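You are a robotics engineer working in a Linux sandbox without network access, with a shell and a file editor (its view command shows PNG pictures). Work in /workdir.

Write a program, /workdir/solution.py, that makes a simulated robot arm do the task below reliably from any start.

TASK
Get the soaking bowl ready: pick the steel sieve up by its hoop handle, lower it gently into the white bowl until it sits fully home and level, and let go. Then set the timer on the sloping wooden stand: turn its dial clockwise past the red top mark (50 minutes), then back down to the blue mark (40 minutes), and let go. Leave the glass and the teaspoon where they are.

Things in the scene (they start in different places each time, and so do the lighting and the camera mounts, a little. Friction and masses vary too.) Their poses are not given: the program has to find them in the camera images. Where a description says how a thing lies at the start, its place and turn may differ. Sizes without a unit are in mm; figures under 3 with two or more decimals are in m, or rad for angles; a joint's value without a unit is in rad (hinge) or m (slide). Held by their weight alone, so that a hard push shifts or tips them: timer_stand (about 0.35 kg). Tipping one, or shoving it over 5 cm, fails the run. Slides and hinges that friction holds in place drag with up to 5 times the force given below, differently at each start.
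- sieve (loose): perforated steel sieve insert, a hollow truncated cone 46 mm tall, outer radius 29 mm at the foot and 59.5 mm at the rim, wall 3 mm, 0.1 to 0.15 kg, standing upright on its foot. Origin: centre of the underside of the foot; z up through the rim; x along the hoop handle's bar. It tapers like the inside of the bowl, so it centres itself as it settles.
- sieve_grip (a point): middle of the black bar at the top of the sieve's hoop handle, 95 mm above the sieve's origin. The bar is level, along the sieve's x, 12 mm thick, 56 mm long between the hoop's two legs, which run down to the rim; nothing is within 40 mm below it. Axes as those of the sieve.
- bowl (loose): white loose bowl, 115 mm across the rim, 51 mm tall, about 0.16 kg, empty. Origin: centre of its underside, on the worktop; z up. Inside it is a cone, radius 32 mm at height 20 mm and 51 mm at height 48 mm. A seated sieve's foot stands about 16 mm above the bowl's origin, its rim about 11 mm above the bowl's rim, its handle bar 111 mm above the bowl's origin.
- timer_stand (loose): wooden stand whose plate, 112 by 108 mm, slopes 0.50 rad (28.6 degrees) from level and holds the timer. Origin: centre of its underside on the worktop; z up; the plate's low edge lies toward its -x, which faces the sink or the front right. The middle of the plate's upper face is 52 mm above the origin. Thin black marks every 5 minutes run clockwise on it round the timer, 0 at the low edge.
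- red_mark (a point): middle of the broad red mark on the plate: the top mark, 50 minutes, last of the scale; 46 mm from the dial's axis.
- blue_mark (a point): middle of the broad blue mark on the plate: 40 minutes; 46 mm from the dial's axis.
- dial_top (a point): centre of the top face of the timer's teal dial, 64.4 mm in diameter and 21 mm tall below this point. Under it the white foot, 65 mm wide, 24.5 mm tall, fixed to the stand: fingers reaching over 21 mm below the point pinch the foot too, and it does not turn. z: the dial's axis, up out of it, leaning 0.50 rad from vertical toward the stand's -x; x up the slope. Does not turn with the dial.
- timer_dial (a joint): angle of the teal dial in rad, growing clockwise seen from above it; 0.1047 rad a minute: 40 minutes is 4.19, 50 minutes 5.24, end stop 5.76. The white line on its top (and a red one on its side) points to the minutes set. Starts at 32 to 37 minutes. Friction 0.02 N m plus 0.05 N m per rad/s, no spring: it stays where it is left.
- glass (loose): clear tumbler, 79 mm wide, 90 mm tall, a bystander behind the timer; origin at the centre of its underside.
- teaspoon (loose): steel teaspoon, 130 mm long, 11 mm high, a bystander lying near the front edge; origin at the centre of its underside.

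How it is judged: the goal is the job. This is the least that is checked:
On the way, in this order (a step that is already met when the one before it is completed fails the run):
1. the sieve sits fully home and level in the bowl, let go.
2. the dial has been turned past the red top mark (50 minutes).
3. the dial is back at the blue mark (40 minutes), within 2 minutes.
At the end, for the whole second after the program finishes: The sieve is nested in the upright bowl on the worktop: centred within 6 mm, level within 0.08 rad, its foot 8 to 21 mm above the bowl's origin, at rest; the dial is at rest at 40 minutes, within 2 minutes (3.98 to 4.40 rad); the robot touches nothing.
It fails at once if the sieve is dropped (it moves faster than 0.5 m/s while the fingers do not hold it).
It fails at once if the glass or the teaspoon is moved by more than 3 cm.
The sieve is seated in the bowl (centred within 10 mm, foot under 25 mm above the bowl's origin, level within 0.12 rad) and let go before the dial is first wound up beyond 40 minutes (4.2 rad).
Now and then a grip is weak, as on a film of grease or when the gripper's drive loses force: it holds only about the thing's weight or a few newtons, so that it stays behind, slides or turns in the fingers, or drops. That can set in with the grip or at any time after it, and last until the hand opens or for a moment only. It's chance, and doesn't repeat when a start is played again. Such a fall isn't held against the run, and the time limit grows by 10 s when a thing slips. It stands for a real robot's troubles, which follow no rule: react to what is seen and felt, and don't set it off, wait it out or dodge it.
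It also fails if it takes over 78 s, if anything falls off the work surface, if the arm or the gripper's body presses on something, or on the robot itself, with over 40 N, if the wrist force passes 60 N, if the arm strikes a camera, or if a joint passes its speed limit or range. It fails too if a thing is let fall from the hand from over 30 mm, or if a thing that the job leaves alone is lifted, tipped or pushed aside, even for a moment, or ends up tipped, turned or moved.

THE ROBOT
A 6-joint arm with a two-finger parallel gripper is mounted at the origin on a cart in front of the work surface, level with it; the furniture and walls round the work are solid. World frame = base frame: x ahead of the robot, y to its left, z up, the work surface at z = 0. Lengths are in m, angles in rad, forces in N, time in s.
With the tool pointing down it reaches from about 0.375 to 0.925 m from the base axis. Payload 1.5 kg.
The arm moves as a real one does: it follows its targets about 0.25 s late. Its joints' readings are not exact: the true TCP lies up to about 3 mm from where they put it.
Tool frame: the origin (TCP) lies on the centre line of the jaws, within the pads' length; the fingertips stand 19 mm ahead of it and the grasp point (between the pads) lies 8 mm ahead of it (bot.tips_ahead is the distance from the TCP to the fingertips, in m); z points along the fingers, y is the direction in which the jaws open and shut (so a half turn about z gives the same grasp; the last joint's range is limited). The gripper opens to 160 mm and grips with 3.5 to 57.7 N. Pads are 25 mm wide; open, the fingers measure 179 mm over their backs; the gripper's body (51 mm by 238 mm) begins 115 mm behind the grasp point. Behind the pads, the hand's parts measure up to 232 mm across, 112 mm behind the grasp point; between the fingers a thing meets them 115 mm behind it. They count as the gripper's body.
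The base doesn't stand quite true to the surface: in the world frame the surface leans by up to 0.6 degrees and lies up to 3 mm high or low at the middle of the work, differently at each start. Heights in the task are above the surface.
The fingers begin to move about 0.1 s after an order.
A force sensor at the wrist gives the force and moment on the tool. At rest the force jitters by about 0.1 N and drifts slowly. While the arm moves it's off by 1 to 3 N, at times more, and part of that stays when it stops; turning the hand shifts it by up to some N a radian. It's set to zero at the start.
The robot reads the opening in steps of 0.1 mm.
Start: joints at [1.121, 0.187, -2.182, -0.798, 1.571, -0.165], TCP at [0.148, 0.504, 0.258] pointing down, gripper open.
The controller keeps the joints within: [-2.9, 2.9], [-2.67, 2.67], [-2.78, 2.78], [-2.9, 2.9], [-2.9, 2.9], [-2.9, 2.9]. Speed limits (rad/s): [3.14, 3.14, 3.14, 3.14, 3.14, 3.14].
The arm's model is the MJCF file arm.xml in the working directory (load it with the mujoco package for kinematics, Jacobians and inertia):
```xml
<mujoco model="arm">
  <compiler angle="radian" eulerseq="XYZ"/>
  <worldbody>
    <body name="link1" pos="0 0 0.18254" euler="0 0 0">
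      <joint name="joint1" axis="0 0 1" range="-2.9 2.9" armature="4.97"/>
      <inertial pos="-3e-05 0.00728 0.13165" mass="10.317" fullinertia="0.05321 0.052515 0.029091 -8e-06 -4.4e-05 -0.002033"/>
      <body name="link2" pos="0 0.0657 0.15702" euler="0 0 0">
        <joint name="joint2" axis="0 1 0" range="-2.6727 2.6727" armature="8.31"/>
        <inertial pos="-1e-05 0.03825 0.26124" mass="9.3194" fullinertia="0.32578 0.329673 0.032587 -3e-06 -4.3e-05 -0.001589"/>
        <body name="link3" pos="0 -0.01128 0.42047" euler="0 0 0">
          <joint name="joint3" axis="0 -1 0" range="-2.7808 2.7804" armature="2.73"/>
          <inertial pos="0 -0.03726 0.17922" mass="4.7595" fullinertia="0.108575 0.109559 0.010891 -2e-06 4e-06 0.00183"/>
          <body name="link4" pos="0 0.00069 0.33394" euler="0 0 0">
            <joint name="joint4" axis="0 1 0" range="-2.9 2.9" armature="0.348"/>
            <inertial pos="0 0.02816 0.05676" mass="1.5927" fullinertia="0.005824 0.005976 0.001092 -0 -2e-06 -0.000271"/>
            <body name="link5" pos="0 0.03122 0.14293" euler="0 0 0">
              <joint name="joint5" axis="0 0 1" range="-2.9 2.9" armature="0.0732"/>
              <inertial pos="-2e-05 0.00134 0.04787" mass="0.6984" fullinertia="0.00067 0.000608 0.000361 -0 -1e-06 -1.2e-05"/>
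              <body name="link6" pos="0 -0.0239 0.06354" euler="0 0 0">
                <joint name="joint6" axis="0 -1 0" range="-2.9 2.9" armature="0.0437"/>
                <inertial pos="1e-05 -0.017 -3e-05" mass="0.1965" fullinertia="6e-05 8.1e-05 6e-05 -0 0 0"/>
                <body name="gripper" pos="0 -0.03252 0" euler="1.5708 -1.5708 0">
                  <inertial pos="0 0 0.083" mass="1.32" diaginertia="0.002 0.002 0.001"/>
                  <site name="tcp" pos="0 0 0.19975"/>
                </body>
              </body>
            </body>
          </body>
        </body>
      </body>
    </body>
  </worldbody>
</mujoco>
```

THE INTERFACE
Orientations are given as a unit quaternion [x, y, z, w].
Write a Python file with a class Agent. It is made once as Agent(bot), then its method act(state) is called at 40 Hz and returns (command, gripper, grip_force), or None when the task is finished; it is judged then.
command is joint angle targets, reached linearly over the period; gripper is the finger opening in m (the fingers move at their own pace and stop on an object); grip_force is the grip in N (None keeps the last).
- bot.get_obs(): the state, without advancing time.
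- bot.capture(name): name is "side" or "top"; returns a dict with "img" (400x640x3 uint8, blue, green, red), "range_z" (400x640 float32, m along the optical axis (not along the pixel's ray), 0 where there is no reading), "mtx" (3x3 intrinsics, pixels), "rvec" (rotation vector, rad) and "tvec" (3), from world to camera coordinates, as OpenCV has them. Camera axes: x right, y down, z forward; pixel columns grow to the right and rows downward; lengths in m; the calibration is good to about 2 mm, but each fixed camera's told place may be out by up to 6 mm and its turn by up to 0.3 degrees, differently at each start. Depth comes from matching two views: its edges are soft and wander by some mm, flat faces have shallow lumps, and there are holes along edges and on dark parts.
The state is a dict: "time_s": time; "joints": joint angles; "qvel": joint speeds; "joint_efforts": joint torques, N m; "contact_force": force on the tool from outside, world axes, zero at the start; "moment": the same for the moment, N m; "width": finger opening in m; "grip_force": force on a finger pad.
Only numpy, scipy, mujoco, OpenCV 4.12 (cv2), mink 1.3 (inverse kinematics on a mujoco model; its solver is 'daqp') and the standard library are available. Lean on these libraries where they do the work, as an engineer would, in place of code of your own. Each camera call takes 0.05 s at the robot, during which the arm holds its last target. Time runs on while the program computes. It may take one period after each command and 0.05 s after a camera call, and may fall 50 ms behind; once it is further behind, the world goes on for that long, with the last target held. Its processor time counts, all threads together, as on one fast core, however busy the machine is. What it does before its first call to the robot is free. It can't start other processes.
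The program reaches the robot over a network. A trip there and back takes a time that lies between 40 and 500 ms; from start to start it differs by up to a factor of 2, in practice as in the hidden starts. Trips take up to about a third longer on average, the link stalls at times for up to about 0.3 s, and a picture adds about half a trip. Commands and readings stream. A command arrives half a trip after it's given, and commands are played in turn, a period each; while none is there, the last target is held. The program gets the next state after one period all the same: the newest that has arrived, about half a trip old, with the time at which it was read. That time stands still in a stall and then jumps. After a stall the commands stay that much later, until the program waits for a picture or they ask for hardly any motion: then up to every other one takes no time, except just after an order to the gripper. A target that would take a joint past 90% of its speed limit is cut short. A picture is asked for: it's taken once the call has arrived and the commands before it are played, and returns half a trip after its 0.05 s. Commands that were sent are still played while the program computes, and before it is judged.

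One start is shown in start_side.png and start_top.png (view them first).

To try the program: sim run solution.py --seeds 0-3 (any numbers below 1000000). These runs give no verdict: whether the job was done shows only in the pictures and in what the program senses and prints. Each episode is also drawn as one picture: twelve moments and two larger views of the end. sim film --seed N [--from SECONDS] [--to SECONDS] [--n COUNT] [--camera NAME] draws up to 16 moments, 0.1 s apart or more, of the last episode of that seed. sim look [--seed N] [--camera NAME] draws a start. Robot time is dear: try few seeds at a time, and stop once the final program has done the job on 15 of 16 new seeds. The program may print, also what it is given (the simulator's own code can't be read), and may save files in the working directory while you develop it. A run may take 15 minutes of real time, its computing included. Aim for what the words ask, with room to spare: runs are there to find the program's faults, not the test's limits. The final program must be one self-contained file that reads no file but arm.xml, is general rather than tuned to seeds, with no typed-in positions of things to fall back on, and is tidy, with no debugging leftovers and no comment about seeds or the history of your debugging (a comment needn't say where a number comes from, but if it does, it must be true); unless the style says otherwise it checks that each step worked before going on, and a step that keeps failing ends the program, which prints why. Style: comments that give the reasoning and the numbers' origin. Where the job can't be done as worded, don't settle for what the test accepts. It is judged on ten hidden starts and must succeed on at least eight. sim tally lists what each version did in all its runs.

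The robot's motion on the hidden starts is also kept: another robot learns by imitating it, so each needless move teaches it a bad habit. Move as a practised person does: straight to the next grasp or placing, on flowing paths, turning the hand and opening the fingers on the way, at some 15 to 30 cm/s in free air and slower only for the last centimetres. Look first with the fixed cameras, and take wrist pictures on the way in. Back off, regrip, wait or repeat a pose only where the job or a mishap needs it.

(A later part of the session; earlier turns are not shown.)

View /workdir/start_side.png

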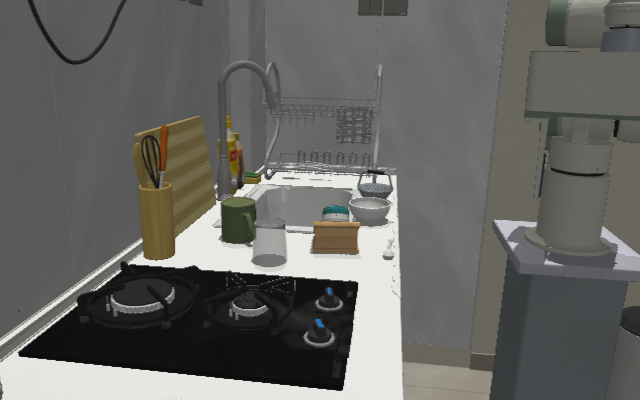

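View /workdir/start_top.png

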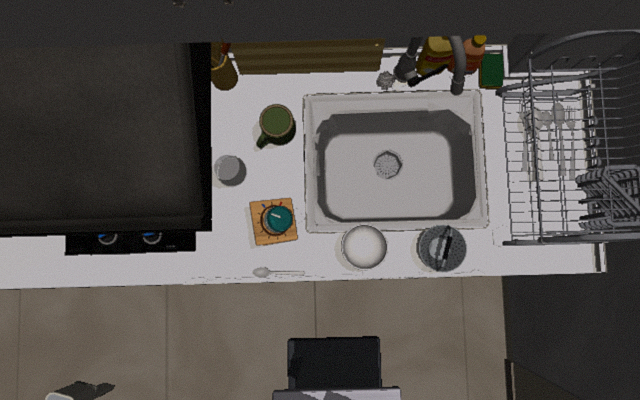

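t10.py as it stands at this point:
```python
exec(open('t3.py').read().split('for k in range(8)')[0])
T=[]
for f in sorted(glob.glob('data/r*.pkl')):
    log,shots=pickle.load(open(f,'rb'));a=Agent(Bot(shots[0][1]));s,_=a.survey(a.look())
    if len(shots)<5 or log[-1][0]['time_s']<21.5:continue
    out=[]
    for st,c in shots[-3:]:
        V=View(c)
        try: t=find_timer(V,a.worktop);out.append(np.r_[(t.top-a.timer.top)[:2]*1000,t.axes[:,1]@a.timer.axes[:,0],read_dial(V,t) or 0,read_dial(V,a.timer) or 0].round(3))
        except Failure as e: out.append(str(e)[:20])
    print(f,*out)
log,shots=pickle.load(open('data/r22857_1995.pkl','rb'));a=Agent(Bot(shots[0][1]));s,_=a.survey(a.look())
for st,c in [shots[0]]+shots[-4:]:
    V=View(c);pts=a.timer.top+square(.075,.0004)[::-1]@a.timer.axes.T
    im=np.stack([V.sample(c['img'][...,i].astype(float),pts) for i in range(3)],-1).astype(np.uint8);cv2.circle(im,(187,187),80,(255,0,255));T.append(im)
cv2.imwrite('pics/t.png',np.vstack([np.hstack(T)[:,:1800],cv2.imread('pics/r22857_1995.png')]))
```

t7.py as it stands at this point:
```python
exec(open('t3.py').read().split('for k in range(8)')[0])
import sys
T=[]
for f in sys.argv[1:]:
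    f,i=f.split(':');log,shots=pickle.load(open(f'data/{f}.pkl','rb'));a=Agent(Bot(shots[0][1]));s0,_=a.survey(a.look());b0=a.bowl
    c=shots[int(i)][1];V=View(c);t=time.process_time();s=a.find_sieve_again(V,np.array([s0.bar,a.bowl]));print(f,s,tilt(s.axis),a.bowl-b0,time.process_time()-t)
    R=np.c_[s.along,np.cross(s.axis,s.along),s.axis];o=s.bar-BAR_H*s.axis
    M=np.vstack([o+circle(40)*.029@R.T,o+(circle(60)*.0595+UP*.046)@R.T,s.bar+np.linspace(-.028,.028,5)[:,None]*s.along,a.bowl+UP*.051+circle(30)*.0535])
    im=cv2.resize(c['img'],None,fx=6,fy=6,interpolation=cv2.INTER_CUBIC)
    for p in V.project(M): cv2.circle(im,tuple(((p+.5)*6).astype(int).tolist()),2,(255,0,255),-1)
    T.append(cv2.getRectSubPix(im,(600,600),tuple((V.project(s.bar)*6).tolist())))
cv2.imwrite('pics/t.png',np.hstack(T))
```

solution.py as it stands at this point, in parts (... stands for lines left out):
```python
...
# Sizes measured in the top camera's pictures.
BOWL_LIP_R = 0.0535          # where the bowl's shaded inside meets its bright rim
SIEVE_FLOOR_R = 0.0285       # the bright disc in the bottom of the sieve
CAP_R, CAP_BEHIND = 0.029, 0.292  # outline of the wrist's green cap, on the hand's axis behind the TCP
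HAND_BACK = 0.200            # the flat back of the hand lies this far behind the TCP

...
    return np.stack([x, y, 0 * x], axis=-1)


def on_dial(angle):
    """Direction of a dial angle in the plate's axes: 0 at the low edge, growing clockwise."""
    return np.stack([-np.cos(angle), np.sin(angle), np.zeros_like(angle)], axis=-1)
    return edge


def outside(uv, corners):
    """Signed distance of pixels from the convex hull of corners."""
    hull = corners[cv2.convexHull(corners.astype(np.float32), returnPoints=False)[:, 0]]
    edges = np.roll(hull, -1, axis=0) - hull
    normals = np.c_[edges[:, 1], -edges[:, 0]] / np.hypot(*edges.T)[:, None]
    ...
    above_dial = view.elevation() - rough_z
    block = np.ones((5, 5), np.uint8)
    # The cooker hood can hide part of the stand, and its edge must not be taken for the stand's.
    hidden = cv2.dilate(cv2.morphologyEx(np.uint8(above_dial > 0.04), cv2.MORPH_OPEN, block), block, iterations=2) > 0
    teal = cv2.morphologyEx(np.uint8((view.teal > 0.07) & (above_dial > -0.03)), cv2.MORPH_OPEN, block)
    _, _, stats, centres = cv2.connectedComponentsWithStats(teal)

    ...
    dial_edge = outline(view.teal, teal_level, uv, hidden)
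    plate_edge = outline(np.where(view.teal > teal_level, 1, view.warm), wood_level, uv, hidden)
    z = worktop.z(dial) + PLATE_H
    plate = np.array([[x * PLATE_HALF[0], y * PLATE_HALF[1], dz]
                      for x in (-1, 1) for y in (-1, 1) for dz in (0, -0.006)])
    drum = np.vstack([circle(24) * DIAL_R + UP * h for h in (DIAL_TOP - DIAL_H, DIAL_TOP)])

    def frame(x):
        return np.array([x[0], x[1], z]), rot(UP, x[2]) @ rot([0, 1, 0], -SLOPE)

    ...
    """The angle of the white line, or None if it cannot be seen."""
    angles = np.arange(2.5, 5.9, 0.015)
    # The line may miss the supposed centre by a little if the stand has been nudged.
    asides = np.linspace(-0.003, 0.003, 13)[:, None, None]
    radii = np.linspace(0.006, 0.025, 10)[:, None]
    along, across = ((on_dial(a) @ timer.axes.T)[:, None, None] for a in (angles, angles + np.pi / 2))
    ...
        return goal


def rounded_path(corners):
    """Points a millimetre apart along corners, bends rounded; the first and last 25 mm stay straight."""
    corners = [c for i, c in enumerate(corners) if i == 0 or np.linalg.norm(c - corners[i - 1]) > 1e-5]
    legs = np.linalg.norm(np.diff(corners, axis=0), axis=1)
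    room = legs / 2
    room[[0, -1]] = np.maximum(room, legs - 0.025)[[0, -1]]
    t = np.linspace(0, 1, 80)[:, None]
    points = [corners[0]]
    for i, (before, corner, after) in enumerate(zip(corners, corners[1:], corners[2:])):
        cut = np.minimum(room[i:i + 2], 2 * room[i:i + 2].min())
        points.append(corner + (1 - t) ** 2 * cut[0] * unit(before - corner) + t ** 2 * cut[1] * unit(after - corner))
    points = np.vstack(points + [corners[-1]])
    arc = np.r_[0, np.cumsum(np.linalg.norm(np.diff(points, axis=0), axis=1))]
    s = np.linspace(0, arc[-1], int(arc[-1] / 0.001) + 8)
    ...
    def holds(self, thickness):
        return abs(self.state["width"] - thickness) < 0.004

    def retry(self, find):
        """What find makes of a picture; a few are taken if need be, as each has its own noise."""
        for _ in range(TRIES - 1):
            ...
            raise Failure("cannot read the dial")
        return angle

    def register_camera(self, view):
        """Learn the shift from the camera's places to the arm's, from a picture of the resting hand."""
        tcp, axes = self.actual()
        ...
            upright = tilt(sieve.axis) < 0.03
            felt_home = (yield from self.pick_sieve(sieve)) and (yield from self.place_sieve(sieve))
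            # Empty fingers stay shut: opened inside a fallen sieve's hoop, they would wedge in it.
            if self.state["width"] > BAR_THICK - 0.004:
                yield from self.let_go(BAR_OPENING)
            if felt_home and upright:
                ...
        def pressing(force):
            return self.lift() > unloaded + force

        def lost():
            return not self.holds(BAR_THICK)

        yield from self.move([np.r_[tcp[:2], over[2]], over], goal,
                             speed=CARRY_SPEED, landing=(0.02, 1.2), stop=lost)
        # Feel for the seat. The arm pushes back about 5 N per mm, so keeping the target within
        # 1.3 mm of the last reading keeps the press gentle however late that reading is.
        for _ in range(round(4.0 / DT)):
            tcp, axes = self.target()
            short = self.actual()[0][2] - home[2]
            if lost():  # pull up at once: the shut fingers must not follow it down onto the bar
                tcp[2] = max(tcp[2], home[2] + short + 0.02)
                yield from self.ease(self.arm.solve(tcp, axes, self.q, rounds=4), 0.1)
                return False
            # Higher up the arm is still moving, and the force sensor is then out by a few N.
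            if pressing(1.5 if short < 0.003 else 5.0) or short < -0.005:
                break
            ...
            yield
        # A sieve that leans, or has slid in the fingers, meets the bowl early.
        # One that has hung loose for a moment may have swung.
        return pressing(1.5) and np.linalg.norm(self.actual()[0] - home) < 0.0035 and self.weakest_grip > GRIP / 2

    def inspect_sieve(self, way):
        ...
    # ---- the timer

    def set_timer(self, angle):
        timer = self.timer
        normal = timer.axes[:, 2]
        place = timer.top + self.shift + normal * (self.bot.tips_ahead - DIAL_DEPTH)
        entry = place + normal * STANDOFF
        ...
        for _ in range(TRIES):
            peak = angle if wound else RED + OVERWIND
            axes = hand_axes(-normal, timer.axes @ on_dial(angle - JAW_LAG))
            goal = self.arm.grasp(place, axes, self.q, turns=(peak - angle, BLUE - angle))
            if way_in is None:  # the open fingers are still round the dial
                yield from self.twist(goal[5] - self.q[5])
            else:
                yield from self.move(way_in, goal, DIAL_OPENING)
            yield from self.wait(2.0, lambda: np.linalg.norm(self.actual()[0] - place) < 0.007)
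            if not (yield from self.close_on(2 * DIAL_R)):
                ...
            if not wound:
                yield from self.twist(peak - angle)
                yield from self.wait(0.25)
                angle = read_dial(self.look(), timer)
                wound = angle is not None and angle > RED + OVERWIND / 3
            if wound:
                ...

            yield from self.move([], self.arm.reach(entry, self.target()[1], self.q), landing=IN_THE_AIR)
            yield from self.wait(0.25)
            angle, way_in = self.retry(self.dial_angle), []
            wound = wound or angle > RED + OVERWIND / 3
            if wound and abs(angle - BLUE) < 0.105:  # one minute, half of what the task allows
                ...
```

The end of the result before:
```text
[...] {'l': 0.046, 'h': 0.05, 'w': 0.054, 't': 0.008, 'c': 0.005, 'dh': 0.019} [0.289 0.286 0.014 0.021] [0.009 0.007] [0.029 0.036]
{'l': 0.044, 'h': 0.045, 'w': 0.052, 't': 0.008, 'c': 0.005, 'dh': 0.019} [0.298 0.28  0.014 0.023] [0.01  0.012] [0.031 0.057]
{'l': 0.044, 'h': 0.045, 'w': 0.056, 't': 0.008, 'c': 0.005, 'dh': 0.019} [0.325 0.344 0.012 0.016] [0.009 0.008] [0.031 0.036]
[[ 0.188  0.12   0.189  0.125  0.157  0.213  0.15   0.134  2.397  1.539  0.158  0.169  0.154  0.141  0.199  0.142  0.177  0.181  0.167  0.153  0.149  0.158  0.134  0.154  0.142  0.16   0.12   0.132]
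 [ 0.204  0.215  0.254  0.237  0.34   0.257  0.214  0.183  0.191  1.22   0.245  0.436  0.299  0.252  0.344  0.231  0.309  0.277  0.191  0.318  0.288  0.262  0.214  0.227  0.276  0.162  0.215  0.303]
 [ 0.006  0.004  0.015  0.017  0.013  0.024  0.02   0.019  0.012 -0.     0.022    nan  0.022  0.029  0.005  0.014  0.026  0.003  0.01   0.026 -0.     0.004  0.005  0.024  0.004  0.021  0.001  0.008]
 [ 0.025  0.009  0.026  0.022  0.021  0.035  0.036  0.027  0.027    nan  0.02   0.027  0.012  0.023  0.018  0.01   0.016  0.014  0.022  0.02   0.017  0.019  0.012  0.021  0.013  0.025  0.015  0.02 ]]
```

```bash
cd /workdir; python - <<'E'
exec(open('rep.py').read())
rep('''    hidden = cv2.dilate(cv2.morphologyEx(np.uint8(above_dial > 0.04), cv2.MORPH_OPEN, block), block, iterations=2) > 0
''','''    # It is high and black; depth alone misplaces its edge.
    cover = (above_dial > 0.04) | ((view.grey < 35) & (view.teal < 0.07))
    hidden = cv2.dilate(cv2.morphologyEx(np.uint8(cover), cv2.MORPH_OPEN, block), block) > 0
''')
cut("    plate = np.array([[x * PLATE_HALF","    def frame(x)",'''    plate = np.vstack([corners(PLATE_HALF, 0.0), corners(PLATE_HALF, -PLATE_THICK),
                       corners(BASE_HALF, -PLATE_H) @ rot([0, 1, 0], -SLOPE)])  # the level base shows at the sides
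    drum = np.vstack([circle(24) * radius + UP * (DIAL_TOP - drop) for radius, drop in DIAL_PROFILE])

''')
rep('''def on_dial(''','''def corners(half, z):
    return np.array([(x * half[0], y * half[1], z) for x in (-1, 1) for y in (-1, 1)])


def on_dial(''')
rep('''def outside(uv, corners):
    """Signed distance of pixels from the convex hull of corners."""
    hull = corners[cv2.convexHull(corners.astype(np.float32), returnPoints=False)[:, 0]]''','''def outside(uv, shape):
    """Signed distance of pixels uv from the convex hull of the pixels shape."""
    hull = shape[cv2.convexHull(shape.astype(np.float32), returnPoints=False)[:, 0]]''')
rep('''def rounded_path(corners):
    """Points a millimetre apart along corners, bends rounded; the first and last 25 mm stay straight."""
    corners = [c for i, c in enumerate(corners) if i == 0 or np.linalg.norm(c - corners[i - 1]) > 1e-5]
    legs = np.linalg.norm(np.diff(corners, axis=0), axis=1)''','''def rounded_path(route):
    """Distances and points a millimetre apart along route, its bends rounded but for 25 mm at each end."""
    route = [p for i, p in enumerate(route) if i == 0 or np.linalg.norm(p - route[i - 1]) > 1e-5]
    legs = np.linalg.norm(np.diff(route, axis=0), axis=1)''')
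rep("points = [corners[0]]","points = [route[0]]");rep("zip(corners, corners[1:], corners[2:])","zip(route, route[1:], route[2:])");rep("[corners[-1]]","[route[-1]]")
rep('''CAP_R, CAP_BEHIND''','''PLATE_THICK, BASE_HALF = 0.008, (0.045, 0.054)  # the stand's plate and its base board
DIAL_PROFILE = ((DIAL_R - 0.005, 0.0), (DIAL_R, 0.005), (DIAL_R, 0.019))  # teal part: (radius, depth)
CAP_R, CAP_BEHIND''')
rep("np.linspace(-0.003, 0.003, 13)[:, None, None]","np.linspace(-0.0045, 0.0045, 19)[:, None, None]")
rep('''    def register_camera''','''    def check_timer(self, view):
        """The dial's angle, on the stand as it is now: turning may have nudged it."""
        try:
            self.timer = find_timer(view, self.worktop)
        except Failure:
            pass  # the hand hides too much of it; the last pose still serves
        return self.dial_angle(view)

    def register_camera''')
cut('''        timer = self.timer
        normal''','''            goal = self.arm.grasp(place, axes''','''        """Wind past red and back to blue in one grip, reading the dial at each; regrip if it slipped."""
        tcp = self.target()[0]
        way_in = [np.r_[tcp[:2], max(tcp[2], (self.home() + self.shift)[2] + STANDOFF + 0.005)]]
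        wound = False
        for _ in range(TRIES):
            normal = self.timer.axes[:, 2]
            place = self.timer.top + self.shift + normal * (self.bot.tips_ahead - DIAL_DEPTH)
            entry = place + normal * STANDOFF
            peak = angle if wound else RED + OVERWIND
            axes = hand_axes(-normal, self.timer.axes @ on_dial(angle - JAW_LAG))
''')
rep("yield from self.move(way_in, goal, DIAL_OPENING)","yield from self.move(way_in + [entry] if way_in else [], goal, DIAL_OPENING)")
rep("read_dial(self.look(), timer)","read_dial(self.look(), self.timer)")
rep("self.retry(self.dial_angle), []","self.retry(self.check_timer), []")
cut('''        def lost():''','''        # Feel for the seat''','''        def mishap():  # 8 N is well above the force sensor's error in motion
            return self.empty() or (pressing(8.0) and np.linalg.norm((self.target()[0] - home)[:2]) < 0.015)

        yield from self.move([np.r_[tcp[:2], over[2]], over], goal,
                             speed=CARRY_SPEED, landing=(0.02, 1.2), stop=mishap)
''')
cut('''            if lost():  # pull up''','''            # Higher up''','''            if mishap():
                # The target is ahead of the arm, so pull it back up at once: shut fingers that
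                # followed a dropped sieve down would press hard on its bar.
                tcp[2] = max(tcp[2], home[2] + short + (0.02 if self.empty() else 0.0))
                yield from self.ease(self.arm.solve(tcp, axes, self.q, rounds=4), 0.1)
                return False
''')
rep('''            if self.state["width"] > BAR_THICK - 0.004:''','''            if not self.empty():''')
rep('''    def retry(self''','''    def empty(self):
        return self.state["width"] < 0.004  # thinner than any part of the hoop

    def retry(self''')
rep("return pressing(1.5) and np.linalg.norm(self.actual()[0] - home) < 0.0035 and self.weakest_grip > GRIP / 2","""return (pressing(1.5) and np.linalg.norm(self.actual()[0] - home) < 0.0035
                and self.holds(BAR_THICK) and self.weakest_grip > GRIP / 2)""")
save()
E
OMP_NUM_THREADS=1 python t12.py | cut -c1-75; python t10.py; python t7.py r22707_1953:-1 r21613_1431:-1 r22857_1995:2; cat solution.py
```

View /workdir/pics/t.png

```text
104 0.20 [0.5495 0.128  0.09  ] yaw 1.73 min 36.1 [ 0.4877 -0.2493] -0.15 [
105 0.18 [0.6437 0.1791 0.0955] yaw 0.82 min 33.6 [ 0.498  -0.2837] -0.02 [
106 0.19 [0.5859 0.2079 0.0932] yaw 1.85 min 33.3 [ 0.4999 -0.0906] -0.56 [
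110 0.20 [0.6069 0.1772 0.0927] yaw 1.09 min 35.2 [ 0.4915 -0.0503] 0.36 [ 
111 0.19 [0.5722 0.1552 0.0971] yaw 0.84 min 34.2 [ 0.4979 -0.304 ] 0.84 [ 
115 0.21 [0.5458 0.2231 0.0879] yaw 1.68 min 33.1 [ 0.4952 -0.0424] -0.18 [
121 0.17 [0.6071 0.2066 0.0966] yaw 1.70 min 34.3 [ 0.492  -0.2503] -0.17 [
123 0.19 [0.5668 0.2319 0.1024] yaw 1.37 min 33.4 [ 0.5032 -0.0807] -0.37 [
129 0.11 [0.5691 0.2277 0.0982] yaw 1.24 min 35.1 [ 0.4902 -0.0734] -0.27 [
131 0.12 [0.5885 0.25   0.0901] yaw 1.60 min 33.1 [ 0.487  -0.2326] 0.13 [ 
132 0.16 [0.5549 0.1917 0.0903] yaw 0.80 min 36.8 [ 0.4937 -0.0297] 0.80 [ 
135 0.19 [0.5487 0.1424 0.0875] yaw 1.15 min 36.7 [ 0.4888 -0.2996] 0.01 [ 
137 0.18 [0.4841 0.1304 0.0876] yaw 1.19 min 34.7 [ 0.4874 -0.2681] -0.27 [
140 0.18 [0.579  0.1564 0.0881] yaw 1.06 min 34.2 [ 0.4952 -0.2641] -0.51 [
141 0.20 [0.5644 0.2227 0.0915] yaw 0.54 min 36.2 [ 0.4952 -0.0136] -0.38 [
142 0.18 [0.4924 0.2525 0.0935] yaw 1.19 min 35.3 [ 0.4865 -0.0747] -0.43 [
146 0.19 [0.493  0.1486 0.0941] yaw 1.24 min 34.2 [ 0.5028 -0.2931] 0.36 [ 
148 0.19 [0.4925 0.2083 0.0922] yaw 1.56 min 33.9 [ 0.4974 -0.0507] -0.50 [
154 0.19 [0.6193 0.1907 0.0903] yaw 1.53 min 34.4 [ 0.496  -0.3015] 0.68 [ 
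156 0.20 [0.4925 0.2136 0.0932] yaw 0.98 min 36.2 [ 0.49   -0.0965] 0.43 [ 
r22707 0.19 [0.5937 0.248  0.0861] yaw 1.63 min 33.7 [ 0.4819 -0.2368] -0.6
r22749 0.19 [0.5031 0.2534 0.0877] yaw 1.28 min 33.6 [ 0.4903 -0.0088] -0.6
r22857 0.19 [0.5691 0.2257 0.0945] yaw 0.85 min 34.4 [ 0.5052 -0.019 ] -0.8
r22521 0.19 [0.5777 0.2264 0.0974] yaw 1.06 min 35.8 [ 0.4951 -0.2961] 0.61
data/r21340_1274.pkl the timer's marks ar [ 0.496 -0.415  0.009  4.226  4.241] [ 0.544 -0.448  0.01   4.234  4.25 ]
data/r21341_1275.pkl the timer's marks ar [-0.476  1.747 -0.011  4.25   4.237] [-0.373  1.777 -0.012  4.248  4.236]
data/r21346_1278.pkl the timer's marks ar [ 0.131  0.121 -0.006  4.243  4.236] [ 0.224 -0.076 -0.007  4.241  4.235]
data/r21354_1276.pkl the timer's marks ar [ 0.656  1.447 -0.003  4.247  4.246] [ 0.96   1.25  -0.006  4.246  4.24 ]
data/r21561_1412.pkl [ 5.872 -1.386  0.059  5.399  5.473] [-1.677 -1.872  0.051  4.184  4.242] [-1.681 -1.923  0.052  4.183  4.242]
data/r22390_1807.pkl [-0.263  0.801 -0.024  4.807  4.774] [ 0.658  0.192 -0.031  4.249  4.214] [ 0.831  0.304 -0.021  4.228  4.203]
data/r22521_1846.pkl the timer's marks ar the timer's marks ar [-0.023  1.633 -0.009  4.214  4.203]
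data/r22857_1995.pkl the timer's marks ar the timer's marks ar [3.426 4.393 0.08  4.306 4.378]
r22707_1953 Sieve(bar=array([ 0.3926, -0.2063,  0.0754]), along=array([-0.5809,  0.7782, -0.2386]), axis=array([-0.7407, -0.3839,  0.5513])) 0.986837575907377 [0. 0. 0.] 0.5611515060000001
r21613_1431 Sieve(bar=array([ 0.5208, -0.2426,  0.0679]), along=array([-0.5265,  0.3306,  0.7832]), axis=array([ 0.2701, -0.8085,  0.5229])) 1.0205892157841405 [ 0.    -0.003 -0.   ] 0.6866536399999998
r22857_1995 Sieve(bar=array([ 0.4925, -0.0386,  0.0772]), along=array([-0.4839,  0.4223, -0.7665]), axis=array([-0.0978,  0.8443,  0.5269])) 1.0158747414011484 [-0.0101 -0.0157 -0.0001] 0.386910501
"""Nest the sieve in the bowl, then wind the timer past 50 minutes and back to 40.

Everything is found with the top camera. Its told pose can be out by a centimetre at the worktop,
so places are kept in the camera's own idea of the world, and one picture of the hand, taken just
before the fingers first close, gives the shift from there to the arm's idea of it.
The job is a generator that yields once per control period. Units: m, rad, N, s.
"""
from collections import deque, namedtuple

import cv2
import mink
import mujoco
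import numpy as np
from scipy.ndimage import gaussian_filter1d, map_coordinates
from scipy.optimize import least_squares
from scipy.spatial.transform import Rotation

cv2.setNumThreads(1)  # the time of all threads is charged, so more of them gain nothing

DT = 0.025
UP = np.array([0.0, 0.0, 1.0])

# Sizes from the task's description.
BAR_H, BAR_LENGTH, BAR_THICK = 0.095, 0.056, 0.012
BOWL_H, SEAT_H = 0.051, 0.016
SIEVE_INSIDE = np.array([[0.0, 0.003], [0.027, 0.003], [0.058, 0.046]])  # (radius, height), mid-wall
SLOPE, PLATE_H, PLATE_HALF = 0.50, 0.052, (0.056, 0.054)
DIAL_R, DIAL_H, DIAL_TOP = 0.0322, 0.021, 0.0455  # DIAL_TOP: foot plus dial, above the plate
BLUE, RED, MARK_R = 4.19, 5.24, 0.046
REACH = (0.375, 0.925)
BODY_CENTRE, BODY_HALF = (0, 0, -0.152), (0.026, 0.119, 0.048)  # in the tool frame, back to the flange

# Sizes measured in the top camera's pictures.
BOWL_LIP_R = 0.0535          # where the bowl's shaded inside meets its bright rim
SIEVE_FLOOR_R = 0.0285       # the bright disc in the bottom of the sieve
PLATE_THICK, BASE_HALF = 0.008, (0.045, 0.054)  # the stand's plate and its base board
DIAL_PROFILE = ((DIAL_R - 0.005, 0.0), (DIAL_R, 0.005), (DIAL_R, 0.019))  # teal part: (radius, depth)
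CAP_R, CAP_BEHIND = 0.029, 0.292  # outline of the wrist's green cap, on the hand's axis behind the TCP
HAND_BACK = 0.200            # the flat back of the hand lies this far behind the TCP

# Choices.
CRUISE, ACCEL, WRIST_SPEED = 0.28, 0.7, 1.6
CARRY_SPEED = 0.18    # slower with the sieve: if it slips out, it is then less apt to topple
IN_THE_AIR = (CRUISE, 0.0)  # a landing with nothing to slow down for
GRIP = 15.0           # ten times the sieve's weight, yet the pads slide before the wrist is overloaded
BAR_OPENING = 0.050   # 19 mm a side: twice the camera's error, which is not yet known on the way in
DIAL_OPENING = 0.088  # 12 mm a side
BAR_DEPTH = 0.027     # fingertips this far past the middle of the bar, of the 40 mm that are free
DIAL_DEPTH = 0.015    # and past the dial's top: 6 mm short of pinching the fixed foot
CARRY_GAP = 0.022     # the sieve's foot passes this far over the bowl's rim
STANDOFF = 0.065      # length of the straight-in and straight-out legs, before corners are rounded
OVERWIND = 0.21       # two minutes past the red mark, which is three short of the end stop
JAW_LAG = 0.12        # jaws just behind the dial's line: the camera then sees the line at both marks
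WRIST_RANGE = 2.8     # the last joint's limit is 2.9
MAX_FORCE = 40.0      # more than any step needs for long; the run is lost at 60 N
TRIES = 4

Sieve = namedtuple("Sieve", "bar along axis")  # the bar's middle and direction; the cone's axis
Timer = namedtuple("Timer", "top axes")        # the middle of the dial's top; the plate's axes


class Failure(Exception):
    """The job cannot go on; the message says why."""


# ---------------------------------------------------------------- geometry

def unit(v):
    return v / np.linalg.norm(v)


def level_distance(points, place):
    return np.hypot(points[:, 0] - place[0], points[:, 1] - place[1])


def rot(axis, angle):
    return Rotation.from_rotvec(np.asarray(axis, float) * angle).as_matrix()


def circle(n):
    a = np.arange(n) * 2 * np.pi / n
    return np.c_[np.cos(a), np.sin(a), np.zeros(n)]


def square(half, step):
    """A level grid of points round the origin, shaped (n, n, 3)."""
    s = np.arange(-half, half + step / 2, step)
    x, y = np.meshgrid(s, s)
    return np.stack([x, y, 0 * x], axis=-1)


def corners(half, z):
    return np.array([(x * half[0], y * half[1], z) for x in (-1, 1) for y in (-1, 1)])


def on_dial(angle):
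    """Direction of a dial angle in the plate's axes: 0 at the low edge, growing clockwise."""
    return np.stack([-np.cos(angle), np.sin(angle), np.zeros_like(angle)], axis=-1)


def hand_axes(fingers, jaws):
    return np.c_[np.cross(jaws, fingers), jaws, fingers]


def body_clearance(points, tcp, axes):
    """Distance from the gripper's body, taken as a box, to the nearest of points."""
    local = np.abs((points - tcp) @ axes - BODY_CENTRE) - BODY_HALF
    return np.linalg.norm(local.clip(0), axis=1).min()


def righting(axis):
    """The least rotation that stands axis upright."""
    return Rotation.align_vectors([UP], [axis])[0].as_matrix()


def tilt(axis):
    return np.arccos(np.clip(axis[2], -1, 1))


def best_place(score, guess, reach):
    """The level offset from guess, within reach, that maximises score: coarse, then fine."""
    for half, step in ((reach, 0.0015), (0.002, 0.0004)):
        places = guess + square(half, step).reshape(-1, 3)
        scores = score(places[:, None])
        guess = places[scores.argmax()]
    return guess, scores.max()


# ---------------------------------------------------------------- seeing

class View:
    """One picture, with its colours as ratios so that lighting and shadows matter little."""

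    def __init__(self, shot):
        b, g, r = np.moveaxis(shot["img"].astype(np.float32), -1, 0)
        total = b + g + r + 30  # the constant keeps noise in black parts from looking coloured
        self.grey = (b + g + r) / 3
        self.teal = (np.minimum(g, b + 15) - r) / total
        self.warm = (r - b) / total
        self.red = (r - g) / total
        self.green = (1.3 * g - r - 0.3 * b) / total  # weighted so that beige and white both score low
        self.depth = shot["range_z"]
        self.K = np.asarray(shot["mtx"], float)
        self.R = cv2.Rodrigues(np.asarray(shot["rvec"], float))[0]
        self.eye = -self.R.T @ np.ravel(shot["tvec"])

    def project(self, points):
        h = (points - self.eye) @ (self.K @ self.R).T
        return h[..., :2] / h[..., 2:]

    def rays(self, uv):
        return ((uv - self.K[:2, 2]) / np.diag(self.K)[:2]) @ self.R[:2] + self.R[2]

    def at_height(self, uv, z):
        d = self.rays(uv)
        return self.eye + d * (z - self.eye[2]) / d[..., 2:]

    def sample(self, image, points):
        uv = self.project(points)
        return map_coordinates(image, [uv[..., 1], uv[..., 0]], order=1, mode="nearest")

    def elevation(self):
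        """The z of each pixel. Holes in the depth come out as high as the camera."""
        v, u = np.indices(self.depth.shape)
        return self.eye[2] + self.rays(np.stack([u, v], axis=-1))[..., 2] * self.depth

    def cloud(self):
        v, u = np.nonzero(self.depth > 0)
        return self.eye + self.rays(np.c_[u, v]) * self.depth[v, u, None]


class Worktop:
    """The plane of the work surface as the camera sees it."""

    def __init__(self, cloud):
        radius = np.hypot(cloud[:, 0], cloud[:, 1])
        p = cloud[(np.abs(cloud[:, 2]) < 0.03) & (cloud[:, 0] > REACH[0]) & (radius < REACH[1])][::7]
        if len(p) < 200:
            raise Failure("the worktop is not in view")
        design = np.c_[p[:, :2], np.ones(len(p))]
        keep = np.abs(p[:, 2] - np.median(p[:, 2])) < 0.012
        for band in (0.008, 0.006, 0.005):
            self.plane = np.linalg.lstsq(design[keep], p[keep, 2], rcond=None)[0]
            keep = np.abs(design @ self.plane - p[:, 2]) < band
        self.middle = p[keep].mean(axis=0)

    def z(self, p):
        return p[..., :2] @ self.plane[:2] + self.plane[2]

    def height(self, p):
        return p[..., 2] - self.z(p)

    def above(self, p, height):
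        return np.array([p[0], p[1], self.z(p) + height])


def find_vessels(cloud, worktop):
    """Rough places of hollow rings the size of the bowl or sieve: (with a handle, without), best first."""
    cell, corner, shape = 0.004, np.array([REACH[0] - 0.08, -REACH[1]]), (160, 464)
    h = worktop.height(cloud)
    ij = np.round((cloud[:, :2] - corner) / cell).astype(int)
    ok = (ij >= 0).all(axis=1) & (ij < shape).all(axis=1) & (h < 0.2)
    xy, h, flat = cloud[ok, :2], h[ok], np.ravel_multi_index(ij[ok].T, shape)
    size = shape[0] * shape[1]
    relief = np.bincount(flat, h.clip(0), size) / np.bincount(flat, minlength=size).clip(1)
    relief = relief.reshape(shape)
    radius = np.linalg.norm(square(0.08, cell), axis=-1)

    def share(mask, inner, outer):
        ring = ((radius >= inner) & (radius < outer)).astype(np.float32)
        return cv2.filter2D(mask.astype(np.float32), -1, ring / ring.sum())

    # Depth blurs a thin rim down to about 35 mm: look for that, with clear ground round it.
    score = share((relief > 0.02) & (relief < 0.075), 0.044, 0.056) + share(relief < 0.018, 0.066, 0.078) - 1
    handled, bare = [], []
    while score.max() > 0.45:
        i, j = np.unravel_index(score.argmax(), shape)
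        cv2.circle(score, (int(j), int(i)), int(0.09 / cell), -1, -1)
        place = corner + cell * np.array([i, j])
        inside = h[level_distance(xy, place) < 0.045]
        if len(inside) and np.mean(inside > 0.065) < 0.4:  # the timer is solid, not hollow
            (handled if np.mean(inside > 0.065) > 0.015 else bare).append(place)
    return handled, bare


def fit_circle(view, image, guess, radius, reach):
    """Centre of a level circle across which image rises outwards. NaN pixels have no say."""
    def score(centres):
        inner, outer = (view.sample(image, centres + circle(60) * (radius + d)) for d in (-0.002, 0.002))
        # tanh: many points on a faint edge should outvote a few on a shadow's hard one.
        return np.nansum(np.tanh(4 * (outer - inner) / (np.abs(outer + inner) + 1)), axis=1)
    return best_place(score, guess, reach)[0]


def find_bowl(view, worktop, rough, reach):
    rim = fit_circle(view, view.grey, worktop.above(rough, BOWL_H), BOWL_LIP_R, reach)
    return worktop.above(rim, 0.0)


def centre_bar(view, guess, along):
    """Settle the bar's middle by its edges: shadows that touch it drag a dark blob's centre aside."""
    # Each row: a point on the bar's outline, then the outward normal there.
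    sides = [(x, s * BAR_THICK / 2, 0, s) for s in (-1, 1) for x in np.linspace(-0.022, 0.022, 8)]
    ends = [(s * BAR_LENGTH / 2, y, s, 0) for s in (-1, 1) for y in np.linspace(-0.003, 0.003, 8)]
    border, normals = (part @ [along, np.cross(UP, along)] for part in np.hsplit(np.array(sides + ends), 2))

    def score(centres):
        bar, beyond = (view.sample(view.grey, centres + border + normals * d) for d in (-0.002, 0.002))
        return ((beyond - bar) / (beyond + bar + 1)).mean(axis=1)
    return best_place(score, guess, 0.003)[0]


def find_bar(view, guess):
    """Middle and direction of the black bar near guess, taken to be level and at guess's height."""
    points = guess + square(0.065, 0.001)
    grey = view.sample(view.grey, points)
    # Closing wipes out what is dark but thinner than the bar: holes, outlines, the legs' shadows.
    solid = cv2.morphologyEx(grey, cv2.MORPH_CLOSE, cv2.getStructuringElement(cv2.MORPH_ELLIPSE, (7, 7)))
    near = np.linalg.norm(points - guess, axis=-1) < 0.04
    darkest = np.unravel_index(np.where(near, solid, np.inf).argmin(), solid.shape)
    black, steel = solid[darkest], np.median(grey[near])
    for share in (0.45, 0.3, 0.2, 0.1):  # go darker if a shadow clings to the bar
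        _, labels = cv2.connectedComponents((solid <= black + share * (steel - black)).astype(np.uint8))
< truncated lines 299-631 >
... = -UP * self.worktop.middle[2]
        handled, bare = find_vessels(cloud, self.worktop)
        if not handled or not bare:
            raise Failure("cannot find both the sieve and the bowl")
        self.bowl = find_bowl(view, self.worktop, bare[0], 0.009)
        self.timer = find_timer(view, self.worktop)
        sieve = Sieve(*find_bar(view, self.worktop.above(handled[0], BAR_H)), UP)
        self.scenery = cloud[(cloud[:, 0] > REACH[0]) & (level_distance(cloud, sieve.bar) > 0.07)]
        return sieve, self.dial_angle(view)

    def dial_angle(self, view):
        angle = read_dial(view, self.timer)
        if angle is None:
            raise Failure("cannot read the dial")
        return angle

    def check_timer(self, view):
        """The dial's angle, on the stand as it is now: turning may have nudged it."""
        try:
            self.timer = find_timer(view, self.worktop)
        except Failure:
            pass  # the hand hides too much of it; the last pose still serves
        return self.dial_angle(view)

    def register_camera(self, view):
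        """Learn the shift from the camera's places to the arm's, from a picture of the resting hand."""
        tcp, axes = self.actual()
        seen = find_hand(view, tcp - self.shift, axes)
        if seen is None:
            raise Failure("cannot see the hand to register the camera")
        self.shift, self.registered = tcp - seen, True

    # ---- motions

    def wait(self, seconds, until=lambda: False):
        for _ in range(round(seconds / DT)):
            if until():
                return True
            yield
        return until()

    def move(self, via, goal, opening=None, speed=CRUISE, landing=(0.025, 3.0), stop=lambda: False):
        """One flowing move to the joints goal, rounding the corners via. False if stop cut it short.

        The hand turns and the fingers take up opening only between the first and last 3 cm, where
        they are clear of things. landing is the speed at the end and its rise per metre still to go.
        """
        if np.any(np.abs(goal) > self.arm.model.jnt_range[:, 1]):
            raise Failure("the move would take a joint out of its range")
        start = self.q.copy()
        s, points = rounded_path([self.target()[0], *via, self.arm.pose(goal)[0]])
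        margin = min(0.03, s[-1] / 4)
        span = s[-1] - 2 * margin
        # The eased turn peaks at 1.5 times its mean rate.
        cruise = min(speed, WRIST_SPEED * span / (1.5 * np.abs(goal - start).max() + 1e-6))
        cap = np.minimum(cruise, np.minimum(0.04 + 4 * s, landing[0] + landing[1] * (s[-1] - s)))
        for travelled in time_path(s, points, cap):
            if stop():
                return False
            if opening is not None and travelled > margin:
                self.opening = opening
            u = np.clip((travelled - margin) / span, 0, 1)
            # Blending joints, not rotations, turns the wrist the way round that its range allows.
            axes = self.arm.pose(start + (goal - start) * u * u * (3 - 2 * u))[1]
            self.q = self.arm.solve(np.array([np.interp(travelled, s, c) for c in points.T]), axes, self.q)
            yield
        return True

    def ease(self, goal, seconds):
        """A small move, or a turn of the wrist alone, straight in joint space."""
        start = self.q.copy()
        for u in np.linspace(0, np.pi, round(seconds / DT) + 1)[1:]:
            self.q = start + (goal - start) * (1 - np.cos(u)) / 2
            yield

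    def twist(self, angle):
        """Turn the hand about its own axis, clockwise as seen from behind it."""
        yield from self.ease(self.q + np.eye(6)[5] * angle, 0.5 + abs(angle) / 1.1)

    def swing(self, end):
        """The corner that bends a long way to end round the base, if any is needed."""
        start = self.target()[0]
        middle = (start + end) / 2
        radius = np.mean([np.hypot(*start[:2]), np.hypot(*end[:2])])
        if np.hypot(*middle[:2]) > radius - 0.03:
            return []
        return [np.r_[unit(middle[:2]) * radius, middle[2]]]

    def close_on(self, thickness, goal=None):
        """Close gently, while easing to the joints goal if given. True if the fingers meet that thickness."""
        for _ in self.ease(self.q if goal is None else goal, 0.3):
            # Most of the gap but not all of it, so that the hand is in place before a pad touches.
            self.opening = max(self.opening - 0.08 * DT, thickness - 0.004)
            yield
        while self.opening > thickness - 0.004:
            self.opening -= 0.08 * DT
            yield
        self.opening = 0.0
        yield from self.wait(1.5, lambda: self.state["grip_force"] > 0.5 * GRIP and self.holds(thickness))
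        return self.holds(thickness)

    def let_go(self, opening):
        self.opening = opening
        if not (yield from self.wait(2.0, lambda: self.state["width"] > opening - 0.018)):
            raise Failure("the fingers do not open")

    # ---- the sieve

    def nest_sieve(self, sieve):
        way = np.array([sieve.bar, self.bowl])
        for _ in range(TRIES):
            upright = tilt(sieve.axis) < 0.03
            felt_home = (yield from self.pick_sieve(sieve)) and (yield from self.place_sieve(sieve))
            # Empty fingers stay shut: opened inside a fallen sieve's hoop, they would wedge in it.
            if not self.empty():
                yield from self.let_go(BAR_OPENING)
            if felt_home and upright:
                return
            print("The sieve may not be home; looking.")
            sieve = yield from self.inspect_sieve(way)
            foot = sieve.bar - BAR_H * sieve.axis
            # Only the bowl holds a level sieve off the worktop. The task allows 0.08 rad.
            if tilt(sieve.axis) < 0.05 and abs(self.worktop.height(foot) - SEAT_H) < 0.008:
                return
        raise Failure("the sieve will not sit in the bowl")

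    def home(self):
        """Where the middle of the bar is when the sieve is seated."""
        return self.bowl + UP * (SEAT_H + BAR_H)

    def sieve_grasp(self, sieve):
        """The hand's axes for the bar: straight down where the gripper's long body has room.

        The bar is round, so the hand may roll about it to keep off a neighbour such as the dish rack.
        If the sieve leans, the hand takes a share of that lean now and the rest, the other way,
        as it stands the sieve upright; half and half is best.
        """
        def axes(share, roll):
            fingers = rot(sieve.along, roll) @ -unit(share * sieve.axis + (1 - share) * UP)
            return hand_axes(fingers, unit(np.cross(fingers, sieve.along)))

        near = self.scenery[(level_distance(self.scenery, sieve.bar) < 0.25)
                            | (level_distance(self.scenery, self.bowl) < 0.25)]
        near = near[self.worktop.height(near) > 0.02]
        right = righting(sieve.axis)
        best, best_room = None, -1.0
        for share in (0.5, 0.3, 0.7, 0.1):
            for roll in (0.0, 0.08, -0.08, 0.16, -0.16):
                hand = axes(share, roll)
                poses = ((sieve.bar - STANDOFF * hand[:, 2], hand), (sieve.bar, hand), (self.home(), right @ hand))
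                room = min(body_clearance(near, *pose) for pose in poses)
                if room > 0.018:  # twice the camera's error
                    return hand
                if room > best_room:
                    best, best_room = hand, room
        return best

    def pick_sieve(self, sieve):
        """Take the bar across its middle. True if it is between the fingers."""
        axes = self.sieve_grasp(sieve)
        fingers = axes[:, 2]
        # Shallower on a fallen sieve, whose bar may lie close over the bowl or the worktop.
        place = sieve.bar + fingers * (BAR_DEPTH - 0.013 * tilt(sieve.axis) - self.bot.tips_ahead)
        goal = self.arm.grasp(place + self.shift, axes, self.q, turns=(-0.9, 0.9))  # room for the carry
        entry = place + self.shift - fingers * (STANDOFF + 0.01)
        yield from self.move(self.swing(entry) + [entry], goal, BAR_OPENING)
        if not self.registered:
            yield from self.wait(0.35)  # the arm trails its targets by a quarter of a second
            self.retry(self.register_camera)
            goal = self.arm.solve(place + self.shift, self.target()[1], self.q, rounds=4)
        return (yield from self.close_on(BAR_THICK, goal))

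    def place_sieve(self, sieve):
        """Carry the sieve over and lower it until the bowl bears it. True if that is where home is."""
        tcp, axes = self.target()
        right = righting(sieve.axis)
        home = self.home() + self.shift + right @ (tcp - sieve.bar - self.shift)
        # A leaning sieve needs more height, as its foot swings across while it is righted.
        over = home + UP * (BOWL_H + CARRY_GAP - SEAT_H + 0.03 * tilt(sieve.axis))
        goal = self.arm.reach(home + UP * 0.0005, right @ axes, self.q)
        unloaded = np.median(self.lifts)
        self.weakest_grip = GRIP

        def pressing(force):
            return self.lift() > unloaded + force

        def mishap():  # 8 N is well above the force sensor's error in motion
            return self.empty() or (pressing(8.0) and np.linalg.norm((self.target()[0] - home)[:2]) < 0.015)

        yield from self.move([np.r_[tcp[:2], over[2]], over], goal,
                             speed=CARRY_SPEED, landing=(0.02, 1.2), stop=mishap)
        # Feel for the seat. The arm pushes back about 5 N per mm, so keeping the target within
        # 1.3 mm of the last reading keeps the press gentle however late that reading is.
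        for _ in range(round(4.0 / DT)):
            tcp, axes = self.target()
            short = self.actual()[0][2] - home[2]
            if mishap():
                # The target is ahead of the arm, so pull it back up at once: shut fingers that
                # followed a dropped sieve down would press hard on its bar.
                tcp[2] = max(tcp[2], home[2] + short + (0.02 if self.empty() else 0.0))
                yield from self.ease(self.arm.solve(tcp, axes, self.q, rounds=4), 0.1)
                return False
            # Higher up the arm is still moving, and the force sensor is then out by a few N.
            if pressing(1.5 if short < 0.003 else 5.0) or short < -0.005:
                break
            if tcp[2] > home[2] + short - 0.0013:
                self.q = self.arm.solve(tcp - UP * 0.006 * DT, axes, self.q)
            yield
        # A sieve that leans, or has slid in the fingers, meets the bowl early.
        # One that has hung loose for a moment may have swung.
        return (pressing(1.5) and np.linalg.norm(self.actual()[0] - home) < 0.0035
                and self.holds(BAR_THICK) and self.weakest_grip > GRIP / 2)

    def inspect_sieve(self, way):
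        """Move aside, then find the sieve near its way from where it stood to the bowl."""
        bearing = np.arctan2(way[:, 1], way[:, 0]).max() + 0.55  # far enough round to hide neither
        aside = np.array([np.cos(bearing), np.sin(bearing), 0]) * (REACH[0] + 0.07) + UP * 0.2
        tcp, axes = self.target()
        out = [tcp - axes[:, 2] * max(aside[2] - tcp[2], 0.02)]
        goal = self.arm.grasp(aside, hand_axes(-UP, unit(axes[:, 1] * (1, 1, 0))), self.q)
        yield from self.move(out + self.swing(aside), goal, landing=IN_THE_AIR)
        yield from self.wait(0.35)
        return self.retry(lambda view: self.find_sieve_again(view, way))

    def find_sieve_again(self, view, way):
        cloud = view.cloud()
        near = np.min([level_distance(cloud, p) for p in np.linspace(*way, 6)], axis=0) < 0.13
        near &= (level_distance(cloud, self.timer.top) > 0.1) & (self.worktop.height(cloud) < 0.15)
        sieve = find_fallen_sieve(view, self.worktop, cloud[near])
        if tilt(sieve.axis) < 0.1 and self.worktop.height(sieve.bar) < BAR_H + SEAT_H / 2:  # on its foot
            sieve = Sieve(self.worktop.above(sieve.bar, BAR_H), unit(sieve.along * (1, 1, 0)), UP)
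        # The fall may have shifted the bowl. If the sieve hides it, it is under the sieve's middle.
        middle = sieve.bar - 0.06 * sieve.axis
        apart = np.linalg.norm((middle - self.bowl)[:2])
        if apart > 0.05:
            self.bowl = find_bowl(view, self.worktop, self.bowl, 0.024)
        elif apart > 0.008:
            self.bowl = self.worktop.above(middle, 0.0)
        return sieve

    # ---- the timer

    def set_timer(self, angle):
        """Wind past red and back to blue in one grip, reading the dial at each; regrip if it slipped."""
        tcp = self.target()[0]
        way_in = [np.r_[tcp[:2], max(tcp[2], (self.home() + self.shift)[2] + STANDOFF + 0.005)]]
        wound = False
        for _ in range(TRIES):
            normal = self.timer.axes[:, 2]
            place = self.timer.top + self.shift + normal * (self.bot.tips_ahead - DIAL_DEPTH)
            entry = place + normal * STANDOFF
            peak = angle if wound else RED + OVERWIND
            axes = hand_axes(-normal, self.timer.axes @ on_dial(angle - JAW_LAG))
            goal = self.arm.grasp(place, axes, self.q, turns=(peak - angle, BLUE - angle))
            if way_in is None:  # the open fingers are still round the dial
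                yield from self.twist(goal[5] - self.q[5])
            else:
                yield from self.move(way_in + [entry] if way_in else [], goal, DIAL_OPENING)
            yield from self.wait(2.0, lambda: np.linalg.norm(self.actual()[0] - place) < 0.007)
            if not (yield from self.close_on(2 * DIAL_R)):
                yield from self.let_go(DIAL_OPENING)
                raise Failure("the dial is not between the fingers")

            if not wound:
                yield from self.twist(peak - angle)
                yield from self.wait(0.25)
                angle = read_dial(self.look(), self.timer)
                wound = angle is not None and angle > RED + OVERWIND / 3
            if wound:
                yield from self.twist(BLUE - angle)
                yield from self.wait(2.0, lambda: abs(self.state["joints"][5] - self.q[5]) < 0.05)
            yield from self.let_go(DIAL_OPENING)
            if not wound and angle is not None:
                print("The dial slipped short of the red mark; taking a new grip.")
                way_in = None
                continue

            yield from self.move([], self.arm.reach(entry, self.target()[1], self.q), landing=IN_THE_AIR)
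            yield from self.wait(0.25)
            angle, way_in = self.retry(self.check_timer), []
            wound = wound or angle > RED + OVERWIND / 3
            if wound and abs(angle - BLUE) < 0.105:  # one minute, half of what the task allows
                return
            print("The dial is not at the blue mark; taking a new grip.")
        raise Failure("the dial keeps slipping")
```

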